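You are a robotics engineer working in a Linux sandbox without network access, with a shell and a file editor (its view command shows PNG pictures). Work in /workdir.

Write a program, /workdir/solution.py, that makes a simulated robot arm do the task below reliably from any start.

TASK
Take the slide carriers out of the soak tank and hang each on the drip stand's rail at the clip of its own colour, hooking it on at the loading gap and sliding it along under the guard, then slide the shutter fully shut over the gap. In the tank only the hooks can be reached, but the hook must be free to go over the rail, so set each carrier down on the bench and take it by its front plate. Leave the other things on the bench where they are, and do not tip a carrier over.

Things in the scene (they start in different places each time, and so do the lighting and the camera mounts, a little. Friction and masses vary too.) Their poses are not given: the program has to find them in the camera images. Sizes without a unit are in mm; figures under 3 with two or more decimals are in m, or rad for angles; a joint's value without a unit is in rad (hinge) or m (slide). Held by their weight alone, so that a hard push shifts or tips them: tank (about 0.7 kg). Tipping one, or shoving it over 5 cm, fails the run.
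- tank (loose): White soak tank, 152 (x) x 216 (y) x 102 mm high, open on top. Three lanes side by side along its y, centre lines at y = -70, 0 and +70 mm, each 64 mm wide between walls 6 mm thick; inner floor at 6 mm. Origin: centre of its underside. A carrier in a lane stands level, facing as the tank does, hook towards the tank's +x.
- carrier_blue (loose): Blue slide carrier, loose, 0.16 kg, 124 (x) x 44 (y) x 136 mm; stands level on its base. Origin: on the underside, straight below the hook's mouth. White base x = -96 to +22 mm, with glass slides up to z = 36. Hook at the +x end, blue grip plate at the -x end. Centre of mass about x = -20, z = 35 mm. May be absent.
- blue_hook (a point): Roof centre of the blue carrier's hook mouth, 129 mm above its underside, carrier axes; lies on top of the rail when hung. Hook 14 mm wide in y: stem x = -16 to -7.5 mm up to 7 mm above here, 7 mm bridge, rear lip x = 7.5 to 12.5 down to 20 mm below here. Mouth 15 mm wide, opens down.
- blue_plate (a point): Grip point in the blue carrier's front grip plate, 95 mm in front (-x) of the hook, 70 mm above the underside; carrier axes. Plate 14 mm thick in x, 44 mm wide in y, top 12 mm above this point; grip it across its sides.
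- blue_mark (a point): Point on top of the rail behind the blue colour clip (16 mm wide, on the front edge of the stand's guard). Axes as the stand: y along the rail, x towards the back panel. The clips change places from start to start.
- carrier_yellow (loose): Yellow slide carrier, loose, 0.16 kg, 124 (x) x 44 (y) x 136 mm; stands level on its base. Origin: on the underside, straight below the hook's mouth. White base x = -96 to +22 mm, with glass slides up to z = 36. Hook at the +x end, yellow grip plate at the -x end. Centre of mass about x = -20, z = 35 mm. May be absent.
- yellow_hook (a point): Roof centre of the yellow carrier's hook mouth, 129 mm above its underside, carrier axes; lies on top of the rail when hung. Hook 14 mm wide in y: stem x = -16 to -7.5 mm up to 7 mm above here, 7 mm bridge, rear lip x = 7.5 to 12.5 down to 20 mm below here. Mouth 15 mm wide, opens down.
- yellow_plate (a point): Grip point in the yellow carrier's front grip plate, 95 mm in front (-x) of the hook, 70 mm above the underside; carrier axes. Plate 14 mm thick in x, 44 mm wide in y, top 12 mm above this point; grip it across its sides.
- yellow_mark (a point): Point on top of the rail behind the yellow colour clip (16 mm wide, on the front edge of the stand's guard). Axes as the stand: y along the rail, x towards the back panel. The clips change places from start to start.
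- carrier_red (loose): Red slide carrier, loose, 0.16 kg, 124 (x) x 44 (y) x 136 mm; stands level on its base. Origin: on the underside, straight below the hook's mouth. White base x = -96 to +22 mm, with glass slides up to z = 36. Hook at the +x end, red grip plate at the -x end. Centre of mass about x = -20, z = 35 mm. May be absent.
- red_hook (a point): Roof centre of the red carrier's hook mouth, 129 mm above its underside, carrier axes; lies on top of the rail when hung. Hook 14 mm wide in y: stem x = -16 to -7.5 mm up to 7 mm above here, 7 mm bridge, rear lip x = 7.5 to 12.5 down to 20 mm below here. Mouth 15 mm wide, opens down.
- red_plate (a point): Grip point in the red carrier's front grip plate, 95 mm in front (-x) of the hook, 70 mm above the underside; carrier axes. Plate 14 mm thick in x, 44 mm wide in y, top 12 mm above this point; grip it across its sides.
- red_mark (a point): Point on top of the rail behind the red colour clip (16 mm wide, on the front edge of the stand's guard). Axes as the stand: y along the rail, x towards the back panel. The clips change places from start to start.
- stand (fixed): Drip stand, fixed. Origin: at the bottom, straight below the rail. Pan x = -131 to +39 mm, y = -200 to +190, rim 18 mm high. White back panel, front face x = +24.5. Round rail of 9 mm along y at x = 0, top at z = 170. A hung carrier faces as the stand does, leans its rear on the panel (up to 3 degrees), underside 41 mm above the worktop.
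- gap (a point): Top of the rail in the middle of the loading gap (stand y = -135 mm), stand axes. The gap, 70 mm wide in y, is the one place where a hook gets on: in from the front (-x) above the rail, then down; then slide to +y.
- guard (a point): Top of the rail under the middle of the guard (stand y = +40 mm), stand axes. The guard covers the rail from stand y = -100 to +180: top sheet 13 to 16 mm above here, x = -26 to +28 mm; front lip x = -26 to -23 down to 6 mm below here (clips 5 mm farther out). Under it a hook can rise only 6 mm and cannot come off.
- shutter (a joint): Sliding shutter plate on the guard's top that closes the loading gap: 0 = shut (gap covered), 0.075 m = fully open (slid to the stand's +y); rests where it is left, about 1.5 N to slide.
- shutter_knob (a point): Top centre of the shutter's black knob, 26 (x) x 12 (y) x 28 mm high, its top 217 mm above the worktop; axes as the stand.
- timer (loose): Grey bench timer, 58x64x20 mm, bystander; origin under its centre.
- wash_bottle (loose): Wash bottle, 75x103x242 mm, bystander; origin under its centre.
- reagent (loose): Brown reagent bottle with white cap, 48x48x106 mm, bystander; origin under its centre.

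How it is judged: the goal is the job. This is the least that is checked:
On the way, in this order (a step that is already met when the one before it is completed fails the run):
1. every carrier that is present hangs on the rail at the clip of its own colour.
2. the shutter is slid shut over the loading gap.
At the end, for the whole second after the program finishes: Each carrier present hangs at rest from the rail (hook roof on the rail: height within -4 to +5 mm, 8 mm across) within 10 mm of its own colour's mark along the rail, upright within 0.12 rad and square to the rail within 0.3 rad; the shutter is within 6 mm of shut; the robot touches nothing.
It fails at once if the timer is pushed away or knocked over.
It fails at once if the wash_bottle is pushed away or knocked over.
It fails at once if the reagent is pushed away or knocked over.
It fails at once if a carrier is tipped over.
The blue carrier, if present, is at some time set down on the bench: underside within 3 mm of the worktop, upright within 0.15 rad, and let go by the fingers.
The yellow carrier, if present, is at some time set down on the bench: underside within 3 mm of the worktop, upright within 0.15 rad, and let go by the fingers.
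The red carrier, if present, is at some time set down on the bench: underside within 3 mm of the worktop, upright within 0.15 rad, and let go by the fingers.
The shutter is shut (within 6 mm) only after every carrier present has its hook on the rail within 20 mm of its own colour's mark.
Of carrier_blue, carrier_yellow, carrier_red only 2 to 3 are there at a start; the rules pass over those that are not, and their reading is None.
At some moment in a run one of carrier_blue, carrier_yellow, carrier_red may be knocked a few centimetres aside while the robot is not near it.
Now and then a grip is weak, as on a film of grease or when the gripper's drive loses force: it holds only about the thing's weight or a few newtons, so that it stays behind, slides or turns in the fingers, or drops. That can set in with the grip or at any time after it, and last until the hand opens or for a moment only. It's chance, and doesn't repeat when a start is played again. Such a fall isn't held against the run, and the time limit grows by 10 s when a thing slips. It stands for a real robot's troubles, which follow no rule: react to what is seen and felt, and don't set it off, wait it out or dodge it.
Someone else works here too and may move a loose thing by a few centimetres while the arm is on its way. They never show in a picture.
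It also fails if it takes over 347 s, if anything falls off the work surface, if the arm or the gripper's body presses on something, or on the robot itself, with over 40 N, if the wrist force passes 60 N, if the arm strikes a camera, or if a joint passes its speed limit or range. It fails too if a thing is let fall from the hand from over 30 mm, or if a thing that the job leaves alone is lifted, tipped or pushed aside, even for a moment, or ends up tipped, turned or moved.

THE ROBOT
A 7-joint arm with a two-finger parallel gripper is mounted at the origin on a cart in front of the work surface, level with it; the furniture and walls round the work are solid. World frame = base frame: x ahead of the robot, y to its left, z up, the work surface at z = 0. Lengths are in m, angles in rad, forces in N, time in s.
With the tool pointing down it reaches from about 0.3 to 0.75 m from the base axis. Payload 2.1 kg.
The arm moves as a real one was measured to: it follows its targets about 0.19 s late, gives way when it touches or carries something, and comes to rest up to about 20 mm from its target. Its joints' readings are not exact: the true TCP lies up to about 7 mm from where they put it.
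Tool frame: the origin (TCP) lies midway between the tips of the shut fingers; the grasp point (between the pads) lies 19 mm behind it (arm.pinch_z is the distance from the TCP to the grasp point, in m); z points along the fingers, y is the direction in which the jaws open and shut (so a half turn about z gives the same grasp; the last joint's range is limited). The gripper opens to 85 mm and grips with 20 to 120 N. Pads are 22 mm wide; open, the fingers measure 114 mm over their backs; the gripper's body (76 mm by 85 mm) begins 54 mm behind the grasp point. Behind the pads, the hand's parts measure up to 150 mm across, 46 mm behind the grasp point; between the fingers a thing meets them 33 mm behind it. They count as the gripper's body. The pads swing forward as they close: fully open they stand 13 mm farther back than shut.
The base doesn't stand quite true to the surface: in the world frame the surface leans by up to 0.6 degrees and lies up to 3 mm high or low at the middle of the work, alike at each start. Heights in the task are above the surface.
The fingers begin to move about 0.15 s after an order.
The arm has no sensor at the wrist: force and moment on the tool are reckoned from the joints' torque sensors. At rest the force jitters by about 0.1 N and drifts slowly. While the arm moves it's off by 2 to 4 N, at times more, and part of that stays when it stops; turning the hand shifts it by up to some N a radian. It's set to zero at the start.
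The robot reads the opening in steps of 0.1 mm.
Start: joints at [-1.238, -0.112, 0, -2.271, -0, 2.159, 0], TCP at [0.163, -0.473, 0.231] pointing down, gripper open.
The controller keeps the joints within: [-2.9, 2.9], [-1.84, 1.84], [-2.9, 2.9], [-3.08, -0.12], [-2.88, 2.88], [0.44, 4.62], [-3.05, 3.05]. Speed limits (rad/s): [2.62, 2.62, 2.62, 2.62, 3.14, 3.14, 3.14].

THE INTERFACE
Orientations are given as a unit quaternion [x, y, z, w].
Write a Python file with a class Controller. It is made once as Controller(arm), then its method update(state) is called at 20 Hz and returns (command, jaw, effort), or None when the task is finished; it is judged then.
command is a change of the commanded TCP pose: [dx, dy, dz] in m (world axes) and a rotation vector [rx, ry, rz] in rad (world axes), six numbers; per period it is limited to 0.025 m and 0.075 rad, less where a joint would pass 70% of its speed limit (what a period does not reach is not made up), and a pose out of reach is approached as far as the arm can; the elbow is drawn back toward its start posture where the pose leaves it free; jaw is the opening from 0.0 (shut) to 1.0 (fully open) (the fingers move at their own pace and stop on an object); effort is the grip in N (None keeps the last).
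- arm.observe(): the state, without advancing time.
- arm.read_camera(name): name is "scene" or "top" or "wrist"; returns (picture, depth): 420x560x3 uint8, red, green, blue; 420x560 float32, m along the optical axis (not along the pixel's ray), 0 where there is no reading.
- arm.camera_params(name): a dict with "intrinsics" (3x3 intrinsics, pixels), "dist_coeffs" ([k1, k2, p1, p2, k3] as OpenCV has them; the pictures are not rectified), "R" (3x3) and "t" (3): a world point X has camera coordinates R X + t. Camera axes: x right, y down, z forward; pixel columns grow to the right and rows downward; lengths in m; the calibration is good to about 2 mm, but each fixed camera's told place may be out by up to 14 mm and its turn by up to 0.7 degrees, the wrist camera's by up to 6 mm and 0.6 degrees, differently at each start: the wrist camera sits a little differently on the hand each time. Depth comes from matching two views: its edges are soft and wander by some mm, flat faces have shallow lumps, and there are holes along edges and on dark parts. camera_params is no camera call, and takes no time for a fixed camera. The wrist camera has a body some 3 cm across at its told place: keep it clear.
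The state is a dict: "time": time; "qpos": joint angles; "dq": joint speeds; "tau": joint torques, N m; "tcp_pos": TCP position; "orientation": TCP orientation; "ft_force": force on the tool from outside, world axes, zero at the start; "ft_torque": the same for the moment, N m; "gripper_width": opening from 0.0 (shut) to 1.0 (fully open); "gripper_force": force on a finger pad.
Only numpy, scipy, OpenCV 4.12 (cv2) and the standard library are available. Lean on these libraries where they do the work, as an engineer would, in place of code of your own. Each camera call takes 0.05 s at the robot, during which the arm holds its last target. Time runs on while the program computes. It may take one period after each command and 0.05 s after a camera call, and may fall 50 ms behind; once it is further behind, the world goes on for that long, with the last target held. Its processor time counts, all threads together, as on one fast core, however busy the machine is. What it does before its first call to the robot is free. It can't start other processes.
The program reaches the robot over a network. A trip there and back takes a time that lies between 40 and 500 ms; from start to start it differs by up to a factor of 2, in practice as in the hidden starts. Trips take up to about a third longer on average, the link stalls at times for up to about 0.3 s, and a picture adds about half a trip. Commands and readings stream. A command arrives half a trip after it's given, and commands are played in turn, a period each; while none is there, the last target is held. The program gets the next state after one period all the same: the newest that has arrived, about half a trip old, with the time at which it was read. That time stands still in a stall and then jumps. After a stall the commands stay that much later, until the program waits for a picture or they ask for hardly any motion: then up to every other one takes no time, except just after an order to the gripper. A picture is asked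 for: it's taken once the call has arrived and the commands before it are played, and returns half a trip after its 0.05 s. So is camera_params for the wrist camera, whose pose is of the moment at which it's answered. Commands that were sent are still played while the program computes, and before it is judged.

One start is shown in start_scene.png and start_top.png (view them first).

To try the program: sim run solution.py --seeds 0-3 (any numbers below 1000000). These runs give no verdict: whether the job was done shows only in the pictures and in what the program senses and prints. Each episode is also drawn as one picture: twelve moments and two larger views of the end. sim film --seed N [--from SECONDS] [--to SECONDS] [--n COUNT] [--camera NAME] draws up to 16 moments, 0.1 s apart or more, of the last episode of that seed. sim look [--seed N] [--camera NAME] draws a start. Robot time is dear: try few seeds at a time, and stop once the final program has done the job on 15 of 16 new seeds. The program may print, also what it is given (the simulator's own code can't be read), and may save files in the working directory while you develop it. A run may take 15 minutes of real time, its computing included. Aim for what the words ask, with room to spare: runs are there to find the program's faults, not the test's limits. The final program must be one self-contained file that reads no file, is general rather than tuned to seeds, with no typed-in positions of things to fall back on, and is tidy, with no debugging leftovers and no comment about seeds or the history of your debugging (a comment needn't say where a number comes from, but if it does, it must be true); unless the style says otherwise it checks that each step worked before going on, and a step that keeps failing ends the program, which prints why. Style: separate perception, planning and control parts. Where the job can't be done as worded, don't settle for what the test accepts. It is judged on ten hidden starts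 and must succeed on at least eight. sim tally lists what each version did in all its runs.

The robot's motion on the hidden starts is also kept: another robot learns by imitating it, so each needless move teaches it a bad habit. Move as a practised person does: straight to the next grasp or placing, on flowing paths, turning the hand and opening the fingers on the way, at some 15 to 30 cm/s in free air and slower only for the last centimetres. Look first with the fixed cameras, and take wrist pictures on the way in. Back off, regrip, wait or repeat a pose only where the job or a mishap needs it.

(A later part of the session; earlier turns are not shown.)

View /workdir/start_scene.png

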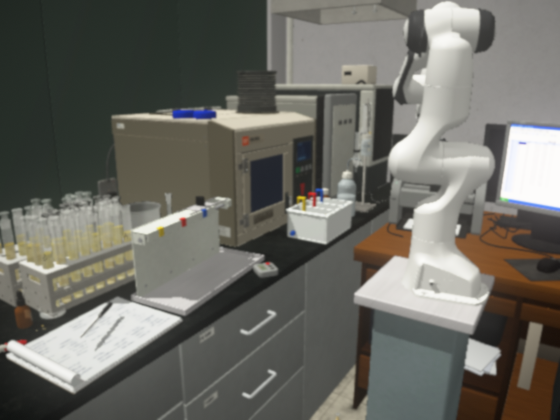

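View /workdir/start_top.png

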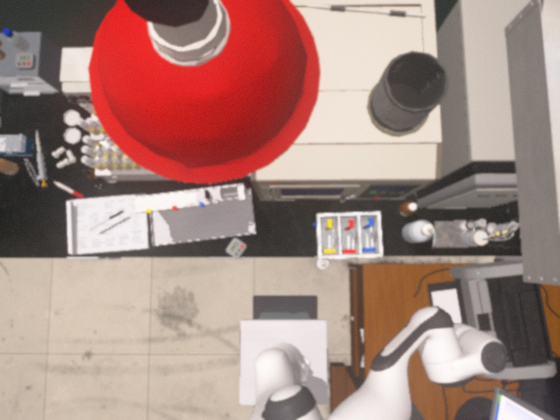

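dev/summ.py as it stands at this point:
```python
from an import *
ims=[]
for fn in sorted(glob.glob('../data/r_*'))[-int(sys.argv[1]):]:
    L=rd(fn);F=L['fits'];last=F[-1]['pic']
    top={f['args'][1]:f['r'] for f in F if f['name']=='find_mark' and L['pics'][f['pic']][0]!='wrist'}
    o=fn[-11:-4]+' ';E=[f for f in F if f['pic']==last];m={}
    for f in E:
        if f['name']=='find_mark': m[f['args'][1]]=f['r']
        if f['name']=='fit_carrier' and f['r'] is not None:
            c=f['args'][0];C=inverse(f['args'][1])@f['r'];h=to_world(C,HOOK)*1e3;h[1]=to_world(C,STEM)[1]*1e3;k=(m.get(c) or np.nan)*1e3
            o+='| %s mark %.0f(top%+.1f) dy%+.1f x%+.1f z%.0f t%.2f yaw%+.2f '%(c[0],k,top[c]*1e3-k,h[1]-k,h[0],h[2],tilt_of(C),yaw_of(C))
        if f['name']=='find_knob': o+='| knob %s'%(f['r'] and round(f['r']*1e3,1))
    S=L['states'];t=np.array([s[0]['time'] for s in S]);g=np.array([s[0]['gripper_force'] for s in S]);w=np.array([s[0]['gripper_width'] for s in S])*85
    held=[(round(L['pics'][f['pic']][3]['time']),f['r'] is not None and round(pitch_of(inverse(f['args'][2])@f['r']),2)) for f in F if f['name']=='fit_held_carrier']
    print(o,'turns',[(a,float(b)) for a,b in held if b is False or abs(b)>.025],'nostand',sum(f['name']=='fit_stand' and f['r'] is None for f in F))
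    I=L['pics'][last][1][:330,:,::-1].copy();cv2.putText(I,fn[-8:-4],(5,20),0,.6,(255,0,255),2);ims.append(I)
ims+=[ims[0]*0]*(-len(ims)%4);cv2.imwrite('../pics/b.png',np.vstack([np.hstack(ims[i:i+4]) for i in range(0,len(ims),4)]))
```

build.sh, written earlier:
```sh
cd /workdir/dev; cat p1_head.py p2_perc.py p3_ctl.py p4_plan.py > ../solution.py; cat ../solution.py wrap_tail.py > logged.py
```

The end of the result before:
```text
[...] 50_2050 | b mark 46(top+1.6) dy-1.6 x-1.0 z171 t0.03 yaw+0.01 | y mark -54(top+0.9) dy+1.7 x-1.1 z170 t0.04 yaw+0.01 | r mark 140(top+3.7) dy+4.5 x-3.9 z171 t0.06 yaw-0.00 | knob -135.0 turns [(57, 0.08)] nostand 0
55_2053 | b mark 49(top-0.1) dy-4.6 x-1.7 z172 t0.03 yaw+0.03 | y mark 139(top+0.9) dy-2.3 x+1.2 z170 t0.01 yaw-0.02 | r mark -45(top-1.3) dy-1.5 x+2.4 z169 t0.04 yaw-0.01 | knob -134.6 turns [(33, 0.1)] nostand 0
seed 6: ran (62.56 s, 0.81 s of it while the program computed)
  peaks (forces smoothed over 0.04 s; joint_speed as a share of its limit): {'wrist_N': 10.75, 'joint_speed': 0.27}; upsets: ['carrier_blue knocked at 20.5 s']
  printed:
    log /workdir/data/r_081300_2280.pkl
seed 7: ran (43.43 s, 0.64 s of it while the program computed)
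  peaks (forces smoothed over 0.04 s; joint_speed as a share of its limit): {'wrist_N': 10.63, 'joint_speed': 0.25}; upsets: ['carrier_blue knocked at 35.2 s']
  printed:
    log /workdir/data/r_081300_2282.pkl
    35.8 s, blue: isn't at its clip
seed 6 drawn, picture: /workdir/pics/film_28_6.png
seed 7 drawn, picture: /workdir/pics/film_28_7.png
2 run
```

```bash
cd /workdir && wc -l dev/p*.py solution.py && cat dev/p1_head.py dev/p2_perc.py
```

```bash
cd /workdir && cat dev/p3_ctl.py
```

```bash
cd /workdir && cat dev/p4_plan.py
```

```bash
cd /workdir/dev && cat wrap_tail.py summ.py build.sh; python3 summ.py 2; cd ..; sim tally
```

```text
   124 dev/p1_head.py
   387 dev/p2_perc.py
   225 dev/p3_ctl.py
   657 dev/p4_plan.py
  1393 solution.py
  2786 total
"""Hang the slide carriers on the drip stand and shut its shutter.

Four parts: the shapes of the things, perception (box models fitted to colour edges and
depth), control (smooth paths, with feedback against joint friction) and planning (what
to do next, the steps themselves and what to do after a mishap).  Poses are 4x4 matrices.
"""
from collections import Counter, deque
from dataclasses import dataclass
from itertools import permutations

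import cv2
import numpy as np
from scipy import ndimage
from scipy.optimize import least_squares, minimize
from scipy.spatial.transform import Rotation

cv2.setNumThreads(1)

MM = 1e-3
PERIOD = 0.05
COLOURS = ("blue", "yellow", "red")


# ======================================================================================
# Geometry and the shapes of the things
# ======================================================================================

def pose(xyz=(0, 0, 0), rotvec=(0, 0, 0)):
    T = np.eye(4)
    T[:3, :3] = cv2.Rodrigues(np.array(rotvec, float))[0]
    T[:3, 3] = xyz
    return T


def level_pose(xyz, yaw=0.0):
    return pose(xyz, (0, 0, yaw))


def shifted(T, offset):
    """T moved by an offset in world axes."""
    return pose(offset) @ T


def inverse(T):
    return np.linalg.inv(T)


def to_world(T, points):
    return np.asarray(points) @ T[:3, :3].T + T[:3, 3]


def to_local(T, points):
    return (np.asarray(points) - T[:3, 3]) @ T[:3, :3]


def pitched(T, point, angle):
    """T turned nose down about its own y axis through one of its points."""
    return T @ pose(point) @ pose(rotvec=(0, angle, 0)) @ pose(-point)


def yaw_of(T):
    return np.arctan2(-T[0, 1], T[1, 1])


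def pitch_of(T):
    return np.arctan2(-T[2, 0], T[2, 2])


def tilt_of(T):
    return np.arccos(np.clip(T[2, 2], -1, 1))


def unit(v):
    return v / (np.linalg.norm(v, axis=-1, keepdims=True) + 1e-12)


class Boxes:
    """A union of axis-aligned boxes, each given as (x0, x1, y0, y1, z0, z1) in mm."""

    def __init__(self, *boxes):
        limits = np.array(boxes, float).reshape(-1, 3, 2) * MM
        self.centre = limits.mean(2)
        self.half = np.diff(limits, axis=2)[..., 0] / 2

    def distance(self, points):
        """Signed distance of each point from the surface."""
        x, y, z = np.abs(points.T[:, None] - self.centre.T[..., None]) - self.half.T[..., None]
        outside = np.sqrt(np.maximum(x, 0) ** 2 + np.maximum(y, 0) ** 2 + np.maximum(z, 0) ** 2)
        return (outside + np.minimum(np.maximum(np.maximum(x, y), z), 0)).min(0)

    def miss(self, eye, rays):
        """Signed distance by which each ray from the eye passes the outline."""
        c, h, d = (self.centre - eye).T[..., None], self.half.T[..., None], rays.T
        gaps = [(np.abs(c[i] * d[j] - c[j] * d[i]) - h[i] * np.abs(d[j]) - h[j] * np.abs(d[i]))
                / (np.hypot(d[i], d[j]) + 1e-9) for i, j in ((0, 1), (1, 2), (2, 0))]
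        return np.max(gaps, axis=0).min(0)


# Carrier, in its own axes. The coloured parts: plate, stem, bridge and lip.
CARRIER = Boxes((-102, -88, -22, 22, 2, 82), (-16, -7.5, -7, 7, 6, 136),
                (-16, 12.5, -7, 7, 129, 136), (7.5, 12.5, -7, 7, 109, 136))
CARRIER_BASE = np.array([(x, y, 0) for x in (-102, 22) for y in (-22, 22)]) * MM
CARRIER_MIDDLE = np.array([-50, 0, 90]) * MM
HOOK = np.array([0, 0, 129]) * MM
STEM = np.array([-12, 0, 70]) * MM
PLATE = np.array([-95, 0, 70]) * MM
PLATE_TOP, CARRIER_HEIGHT = 82 * MM, 136 * MM
HEEL = np.array([22, 0, 0]) * MM        # the base's edge at the hook end
CARRIER_WEIGHT, CARRIER_CENTRE = 1.57, np.array([-20, 0, 35]) * MM
HOOK_WIDTH, PLATE_WIDTH = 14 * MM, 44 * MM

# Stand, in its own axes. Faces: pan floor, front rim, back panel and guard.
STAND = Boxes((-131, 39, -200, 190, -20, 4), (-131, -128, -200, 190, 0, 18),
              (24.5, 40, -180, 180, 0, 186), (-26, 28, -100, 180, 164, 186))
PAN = Boxes((-131, 39, -200, 190, 0, 18))
RAIL_TOP, GUARD_TOP = 170 * MM, 186 * MM
HUNG_Z = RAIL_TOP - HOOK[2]
GAP_Y, GUARD_START, GUARD_END = -135 * MM, -100 * MM, 180 * MM
CLIP_FRONT, CLIP_TOP = -31 * MM, 187.5 * MM
KNOB_TOP, KNOB_WIDTH, SHUTTER_TRAVEL = 217 * MM, 12 * MM, 75 * MM     # shut, the knob is over the gap
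TANK_HEIGHT, TANK_FLOOR = 102 * MM, 6 * MM

JAW_SPAN, FINGER_THICKNESS = 85 * MM, 13 * MM


# ======================================================================================
# Perception
# ======================================================================================

HAND_DEPTH = 0.19       # the fingers are nearer than this to the wrist camera


def thinned(items, count):
    """At most `count` items, evenly picked."""
    return items[np.linspace(0, len(items) - 1, min(count, len(items))).astype(int)]


def window(size):
    return np.ones((size, size), np.uint8)


class Camera:
    """A camera's lens and its told pose."""

    def __init__(self, params, shape=(420, 560)):
        self.K, self.dist = params["intrinsics"], params["dist_coeffs"]
        self.pose = np.eye(4)
        self.pose[:3, :3], self.pose[:3, 3] = params["R"].T, -params["R"].T @ params["t"]
        x, y = cv2.initInverseRectificationMap(self.K, self.dist, None, np.eye(3),
                                               shape[::-1], cv2.CV_32FC1)
        self.rays = np.dstack([x, y, np.ones_like(x)])

    def project(self, points):
        """Pixel coordinates (u, v) of points in camera axes."""
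        xy = points[..., :2] / points[..., 2:]
        xy = xy * (1 + self.dist[0] * (xy ** 2).sum(-1, keepdims=True))
        return xy * self.K[0, 0] + self.K[:2, 2]


class View:
    """One picture with its points in the world. Levelling turns it about `pivot`."""

    def __init__(self, camera, rgb, depth, camera_pose, pivot):
        self.camera, self.rgb, self.depth = camera, rgb, depth
        self.grey = cv2.cvtColor(rgb, cv2.COLOR_RGB2GRAY)
        self.valid = depth > 0
        self.pivot = np.asarray(pivot)
        self.lean = np.eye(4)       # the rotation that levelling has applied
        self.bench_z = 0.0
        self.bench_grey = 0.0
        self.bench = np.zeros((0, 3))
        self._place(camera_pose)

    def _place(self, camera_pose):
        self.pose, self.eye = camera_pose, camera_pose[:3, 3]
        self.points = cv2.transform(self.camera.rays * self.depth[..., None], camera_pose[:3])

    def rays(self, mask):
        return unit(self.camera.rays[mask] @ self.pose[:3, :3].T)

    def turn_upright(self, up):
        return self.turn(np.cross(up, (0, 0, 1)))

    def turn(self, rotvec):
        """Turn the view about its pivot; returns the motion applied."""
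        turn = pose(rotvec=rotvec)
        motion = pose(self.pivot) @ turn @ pose(-self.pivot)
        self.lean = turn @ self.lean
        self.bench = to_world(motion, self.bench)
        self._place(motion @ self.pose)
        return motion

    def level(self, expected_up=(0, 0, 1)):
        """Find the dark worktop and make it level."""
        points, grey = self.points[::3, ::3], self.grey[::3, ::3]
        low = self.valid[::3, ::3] & (np.abs(points[..., 2]) < 0.035) & within_reach(points)
        if low.sum() < 50:
            self.turn_upright(expected_up)
            return
        dark = low & (grey < 1.8 * np.percentile(grey[low], 8) + 10)
        self.bench_grey = np.median(grey[dark])
        bench = thinned(points[dark], 500).astype(float)
        A = np.c_[bench[:, :2] - self.pivot[:2], np.ones(len(bench))]
        slope = -np.asarray(expected_up)[:2]
        fit = least_squares(lambda c: np.r_[A @ c - bench[:, 2], 0.3 * (c[:2] - slope)],
                            np.r_[slope, np.median(bench[:, 2])],
                            jac=lambda c: np.vstack([A, 0.3 * np.eye(2, 3)]),
                            loss="cauchy", f_scale=2 * MM, ftol=1e-4)
        self.bench = bench[np.abs(fit.fun[:-2]) < 5 * MM]
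        self.turn_upright(unit(np.r_[-fit.x[:2], 1]))
        if len(self.bench):
            self.bench_z = np.median(self.bench[:, 2])

    def colour_mask(self, colour):
        """Pixels of a carrier colour, out to where the colour is at half its strength."""
        r, g, b = cv2.split(self.rgb)
        if colour == "red":
            strength = cv2.subtract(r, cv2.max(g, b))
            pure = cv2.absdiff(g, b) < 0.25 * strength
        elif colour == "blue":
            strength, pure = cv2.subtract(b, r), b > 1.2 * g
        else:
            strength, pure = cv2.subtract(cv2.min(r, g), b), g > 0.72 * r
        core = pure & (strength > 22) & (strength > 0.33 * cv2.max(cv2.max(r, g), b))
        peak = cv2.dilate(strength * core, window(5))
        return (peak > 0) & (strength > peak // 2)


def within_reach(points):
    return (points[..., 0] > 0.3) & (np.hypot(points[..., 0], points[..., 1]) < 0.78)


def fit_pose(start, residuals, scale, steps=25):
    """Robust six-axis fit of a pose; residuals(pose) is in m."""
    def moved(x):
        return start @ pose(x[:3], x[3:])
    fit = least_squares(lambda x: np.r_[residuals(moved(x)), 0.02 * x[:3], 0.002 * x[3:]],
                        np.zeros(6), loss="cauchy", f_scale=scale, max_nfev=steps, ftol=1e-3,
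                        x_scale=[0.01] * 3 + [0.1] * 3)
    return moved(fit.x)


def calibrate_mount(camera, mount, rgb):
    """Correct the wrist camera's place on the hand from the open pads' light sides."""
    grey = cv2.GaussianBlur(cv2.cvtColor(rgb, cv2.COLOR_RGB2GRAY).astype(np.float32), (0, 0), 1)
    inner, outer, tip, heel = 43.6, 48.8, -18.0, -51.0
    edges = [(y, z, ny, 0) for z in np.linspace(heel + 2, tip - 2, 8)
             for y, ny in ((inner, -1), (outer, 1))]
    edges += [(y, tip, 0, 2) for y in np.linspace(inner + 1, outer - 1, 4)]
    edges = np.array(edges)
    edges = np.vstack([edges, edges * (-1, 1, -1, 1)]) * MM
    side = np.full(len(edges), -11 * MM)
    samples = np.stack([np.c_[side, edges[:, :2] + s * edges[:, 2:]] for s in (-0.6, 0.6)])

    def contrast(offset_mm):
        u, v = np.moveaxis(camera.project(
            to_local(mount, samples - offset_mm[..., None, None, :] * MM)), -1, 0)
        values = np.log(ndimage.map_coordinates(grey, [v, u], order=1, mode="nearest") + 10)
        return np.tanh(values[..., 0, :] - values[..., 1, :]).mean(-1)

    grid = np.mgrid[-7:8, -7:8, -6:7:2].reshape(3, -1).T.astype(float)
    start = grid[contrast(grid).argmax()]
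    fit = minimize(lambda x: -contrast(x), start, method="Nelder-Mead", options={
        "initial_simplex": start + 0.7 * np.eye(4, 3), "xatol": 0.1, "fatol": 1.0})
    return shifted(mount, fit.x * MM) if -fit.fun > 0.2 else mount


def bench_edges(view):
    """Rays through the edges of light things against the bench, and rays just on their dark side."""
    hand = cv2.dilate((view.valid & (view.depth < HAND_DEPTH)).astype(np.uint8), window(11)) > 0
    step = view.bench_grey + 25
    edges = ((cv2.Canny(view.grey, step, 1.5 * step, L2gradient=True) > 0) & ~hand
             & (cv2.erode(view.grey, window(7)) < 1.3 * view.bench_grey + 8))
    gradient = np.c_[(*(g[edges] for g in cv2.spatialGradient(view.grey)), np.zeros(edges.sum()))]
    rays = view.rays(edges)
    return rays, unit(rays - 0.002 * unit(gradient) @ view.pose[:3, :3].T)


def fit_stand(view, guess, doubt, noise=1 * MM):
    """Refine the stand's pose from its faces and the pan's outline, and level the view on it.

    `doubt` is how far out the guess may be. Returns None if the stand isn't seen well.
    """
    light = view.valid[::4, ::4] & (view.grey[::4, ::4] > view.bench_grey + 15)
    points = view.points[::4, ::4][light]
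    x, y, z = to_local(guess, points).T
    points = thinned(points[(np.abs(x + 0.05) < 0.11) & (np.abs(y) < 0.16) & (z < 0.2)], 1500)
    bench = thinned(view.bench, 100)

    def face_errors(T, points):
        return STAND.distance(to_local(T, points))

    def outline_errors(T, rays):
        return PAN.miss(to_local(T, view.eye), rays @ T[:3, :3])

    rays, darker = bench_edges(view)
    step = np.linalg.norm(view.eye - guess[:3, 3]) * 0.002
    rays = rays[outline_errors(guess, darker) - outline_errors(guess, rays) > 0.3 * step]
    T = guess
    for gate, scale in ((doubt, doubt / 4), (4 * noise, noise)):
        near = thinned(points[np.abs(face_errors(T, points)) < gate], 300)
        outline = thinned(rays[np.abs(outline_errors(T, rays)) < gate], 200)
        T = fit_pose(T, lambda S: np.r_[face_errors(S, near), outline_errors(S, outline),
                                        to_local(S, bench)[:, 2]], scale)
    outline = rays[np.abs(outline_errors(T, rays)) < 1.5 * noise]
    if len(outline) < 40 or tilt_of(T) > 0.05:
        return None
    at_ends = np.abs(outline_errors(T @ pose((0, 5 * noise, 0)), outline)) > 2.5 * noise
    T = view.turn_upright(T[:3, 2]) @ T
    slid = to_local(T, view.pivot)[1] - to_local(guess, view.pivot)[1]
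    if at_ends.sum() < 15 or abs(slid) > doubt:     # the pan's ends alone tell where it is along y
        T = T @ pose((0, slid, 0))
    view.bench_z = T[2, 3]
    return T


def find_stand(view):
    """The stand in the top view: the longest light strip at the guard's height starts the fit."""
    height = view.points[..., 2] - view.bench_z
    strip = (view.valid & (np.abs(height - GUARD_TOP) < 0.012) & within_reach(view.points)
             & (view.grey > 3 * view.bench_grey))
    labels, count = ndimage.label(ndimage.binary_opening(ndimage.binary_closing(strip), window(3)))
    if not count:
        return None
    xy = view.points[(labels == np.bincount(labels.ravel())[1:].argmax() + 1) & strip][:, :2]
    along = np.linalg.eigh(np.cov(xy.T))[1][:, 1]
    along *= np.sign(along[1])
    frame = level_pose((0, 0, view.bench_z), np.arctan2(-along[0], along[1]))
    local = xy @ frame[:2, :2]
    origin = (np.percentile(local[:, 0], 2) + 0.026, np.percentile(local[:, 1], 99) - GUARD_END, 0)
    return fit_stand(view, frame @ pose(origin), 0.03, noise=2.5 * MM)


def find_mark(view, stand, colour):
    """Where a colour's clip sits along the rail, or None if it isn't seen."""
    eye = to_local(stand, view.eye)
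    rays = view.rays(view.colour_mask(colour)) @ stand[:3, :3]
    rays = rays[(rays[:, 0] > 0.01) & (rays[:, 2] < -0.01)]
    on_top = eye + rays * ((CLIP_TOP - eye[2]) / rays[:, 2:])
    steep = -rays[:, 2] > 3 * rays[:, 0]
    on_front = eye + rays * ((CLIP_FRONT - eye[0]) / rays[:, :1])
    hits = np.where((steep | (on_top[:, 0] > CLIP_FRONT))[:, None], on_top, on_front)
    y = hits[(np.abs(hits[:, 0] - CLIP_FRONT - 4 * MM) < 12 * MM) & (hits[:, 2] > 0.166)
             & (hits[:, 1] > GUARD_START) & (hits[:, 1] < GUARD_END), 1]
    if len(y) < 4:
        return None
    return y[np.abs(y - np.median(y)) < 0.016].mean()


def carrier_guesses(points):
    """Poses that put the plate and the stem on pairs of the points' largest clusters."""
    cells = ((points - points.min(0)) / 0.012).astype(int)
    grid = np.zeros(cells.max(0) + 1, bool)
    grid[tuple(cells.T)] = True
    labels = ndimage.label(grid, np.ones((3, 3, 3)))[0][tuple(cells.T)]
    sizes = np.bincount(labels)
    clusters = [points[labels == k] for k in np.argsort(-sizes)[:4] if sizes[k] >= 8]
    for plate, stem in permutations(clusters, 2):
        axis = np.linalg.eigh(np.cov(stem.T))[1][:, 2]
        for z in (np.array([0.0, 0, 1]), axis, -axis):
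            y = unit(np.cross(z, stem.mean(0) - plate.mean(0)))
            T = np.eye(4)
            T[:3, :3] = np.c_[np.cross(y, z), y, z]
            on_plate, on_stem = plate @ T[:3, :3], stem @ T[:3, :3]
            yield T @ pose((np.median(on_stem[:, 0]) + 0.014, np.median(on_plate[:, 1]),
                            np.percentile(on_plate[:, 2], 97) - PLATE_TOP))


def carrier_evidence(view, colour, stand, centre, radius):
    """Points on, and rays round, the patches of a colour that lie near `centre`, clips left out."""
    mask = view.colour_mask(colour)
    x, y, z = np.moveaxis(cv2.transform(view.points, inverse(stand)[:3]), -1, 0)
    guard = (view.valid & (np.abs(x) < 0.038) & (y > GUARD_START) & (y < GUARD_END + 0.01)
             & (z > RAIL_TOP - 0.008))
    border = mask & (cv2.erode(mask.astype(np.uint8), window(3)) == 0)
    mask &= cv2.dilate(guard.astype(np.uint8), window(7)) == 0
    count, labels = cv2.connectedComponents(mask.astype(np.uint8))
    inner = (cv2.erode(mask.astype(np.uint8), window(5)) > 0) & view.valid
    points, patch = view.points[inner], labels[inner]
    near = (np.linalg.norm(points - centre, axis=1) < radius) & (points[:, 2] > -0.02)
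    wanted = np.bincount(patch[near], minlength=count) > 0.6 * np.bincount(patch, minlength=count)
    return (thinned(points[near & wanted[patch]], 600).astype(float),
            thinned(view.rays(border & wanted[labels]), 220))


def best_carrier_fit(view, points, rays, guesses):
    """The best of the guesses, refined, and the points that it explains, in its own axes."""
    def agreement(T, scale):
        return np.exp(-(CARRIER.distance(to_local(T, points)) / scale) ** 2).mean()

    def errors(T):
        return np.r_[CARRIER.distance(to_local(T, points[::3])),
                     CARRIER.miss(to_local(T, view.eye), rays @ T[:3, :3])]

    likely = sorted(guesses, key=lambda T: -agreement(T, 5 * MM))[:2]
    T = max((fit_pose(T, errors, 3 * MM) for T in likely), key=lambda T: agreement(T, 2 * MM))
    T = fit_pose(T, errors, 0.8 * MM)
    local = to_local(T, points)
    return T, local[np.abs(CARRIER.distance(local)) < 3 * MM]


def fit_carrier(view, colour, stand, guess, radius=0.15):
    """A carrier's pose from its coloured parts in a wrist view, or None."""
    points, rays = carrier_evidence(view, colour, stand, to_world(guess, CARRIER_MIDDLE), radius)
    if len(points) < 100:
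        return None
    T, explained = best_carrier_fit(view, points, rays, [guess, *carrier_guesses(points)])
    on_plate = explained[:, 0] < CARRIER_MIDDLE[0]
    seen = len(explained) > 0.45 * len(points) and min(on_plate.sum(), (~on_plate).sum()) >= 5
    return T if seen else None


def fit_held_carrier(view, colour, stand, guess):
    """The pose of a carrier held by its plate, which may have slid or swung down, or None."""
    points, rays = carrier_evidence(view, colour, stand, to_world(guess, PLATE), 0.13)
    if len(points) < 100:
        return None
    guesses = [shifted(pitched(guess, PLATE, angle), (0, 0, -drop))
               for angle in np.arange(0, 1.4, 0.1) for drop in (0, 0.008, 0.016, 0.024)]
    T, explained = best_carrier_fit(view, points, rays, guesses)
    return T if len(explained) > 0.45 * len(points) else None


def spot_carrier(view, stand, colour):
    """A carrier's rough pose in the top view, from the patches of its plate and its hook, or None."""
    mask = view.colour_mask(colour)
    count, labels = cv2.connectedComponents(mask.astype(np.uint8))
    rays, points, rgb, valid, labels = (view.rays(mask), view.points[mask], view.rgb[mask],
                                        view.valid[mask], labels[mask])
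    sizes, patches = np.bincount(labels, minlength=count), []
    for label in np.flatnonzero((sizes >= 8) & (sizes < 400)):
        inside = labels == label
        ray = rays[inside].mean(0)
        place = view.eye + ray * (view.bench_z + 0.1 - view.eye[2]) / ray[2]
        heights = points[inside & valid, 2] - view.bench_z
        x, y, _ = to_local(stand, place)
        at_clips = abs(x + 0.02) < 0.03 and abs(y) < 0.22
        if (within_reach(place) and not at_clips and np.ptp(rgb[inside].mean(0)) > 65
                and (len(heights) < 5 or -0.02 < np.median(heights) < 0.25)):
            patches.append((sizes[label], place))
    patches.sort(key=lambda patch: -patch[0])
    if not patches or patches[0][0] < 22:
        return None
    plate, heading = patches[0][1], np.array([1.0, 0, 0])
    partners = [place - plate for _, place in patches[1:] if 0.065 < np.linalg.norm(place - plate) < 0.12]
    if partners:
        way = max(partners, key=lambda way: abs(unit(way)[0]))
        plate = plate + way * (way[0] < 0)      # the plate is the end nearer the robot
        if abs(unit(way)[0]) < 0.75:
            heading = unit(way) * np.sign(way[0])
    return level_pose((*(plate - PLATE[0] * heading)[:2], view.bench_z), np.arctan2(heading[1], heading[0]))


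def spot_hung_plate(view, stand, colour):
    """Where a hung carrier's plate is along the rail in the top view, or None.

    It goes by the plate's top edge far from the camera, as the near side may be in shade.
    """
    eye = to_local(stand, view.eye)
    rays = view.rays(view.colour_mask(colour)) @ stand[:3, :3]
    hits = eye + rays * ((HUNG_Z + PLATE_TOP - eye[2]) / rays[:, 2:])
    y = hits[(np.abs(hits[:, 0] - PLATE[0]) < 0.018) & (np.abs(hits[:, 1]) < 0.21), 1]
    return np.percentile(y, 95) + 4 * MM - PLATE_WIDTH / 2 if len(y) >= 35 else None


def plate_is_free(view, carrier):
    """Whether the fingers have room on both sides of a carrier's plate, in a wrist view."""
    clear_of_hand = cv2.erode((~view.valid | (view.depth > HAND_DEPTH)).astype(np.uint8), window(13))
    x, y, z = to_local(carrier, view.points[view.valid & (clear_of_hand > 0)][::5]).T
    return ((np.abs(x - PLATE[0]) < 0.03) & (np.abs(np.abs(y) - 0.045) < 0.017)
            & (z > 0.045) & (z < TANK_HEIGHT)).sum() < 30


def find_free_place(view, yaw, near):
    """The carrier origin on the bench, in the top view, with most room round it and close to `near`."""
    cell = 4 * MM
    grid = np.mgrid[0.3:0.7:cell, near[1] - 0.4:near[1] + 0.1:cell]
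    cells = np.dstack([*grid, np.full_like(grid[0], view.bench_z)])
    u, v = np.moveaxis(view.camera.project(to_local(view.pose, cells)), -1, 0)
    height = view.points[..., 2] - view.bench_z
    bare = (view.grey < 1.5 * view.bench_grey + 15) & (~view.valid | (np.abs(height) < 0.015))
    bare = ndimage.binary_opening(ndimage.binary_closing(bare), window(3))
    tall = ndimage.binary_opening(view.valid & (height > 0.05))

    def room(free):
        """Least distance from the carrier's centre line to a cell that isn't free."""
        gap = ndimage.distance_transform_edt(
            ndimage.map_coordinates(free.astype(np.uint8), [v, u], order=0)) * cell
        steps = np.outer(np.linspace(0, 0.08, 5), (np.cos(yaw), np.sin(yaw))) / cell
        return np.min([ndimage.shift(gap, step, order=1) for step in steps], axis=0)

    on_bench, for_hand = room(bare), room(~tall)
    score = (2 * np.minimum(on_bench, 0.055) + np.minimum(for_hand, 0.1)
             - 0.1 * np.abs(cells[..., 1] - near[1]) - 0.05 * cells[..., 0])
    best = np.unravel_index(score.argmax(), score.shape)
    return cells[best] if on_bench[best] > 0.03 else None


def find_knob(view, stand):
    """Where the shutter's black knob is along the stand in a wrist view, or None."""
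    x, y, z = to_local(stand, view.points[view.valid]).T
    grey = view.grey[view.valid]
    track = (np.abs(x) < 0.02) & (np.abs(y - GAP_Y - SHUTTER_TRAVEL / 2) < SHUTTER_TRAVEL / 2 + 0.02)
    sheet = track & (np.abs(z - GUARD_TOP) < 0.006)
    if not sheet.any():
        return None
    y = y[track & (np.abs(z - KNOB_TOP + 0.009) < 0.012) & (grey < 0.4 * np.median(grey[sheet]))]
    if len(y) < 40:
        return None
    return np.percentile(y[np.abs(y - np.median(y)) < KNOB_WIDTH + 3 * MM], (3, 97)).mean()
```

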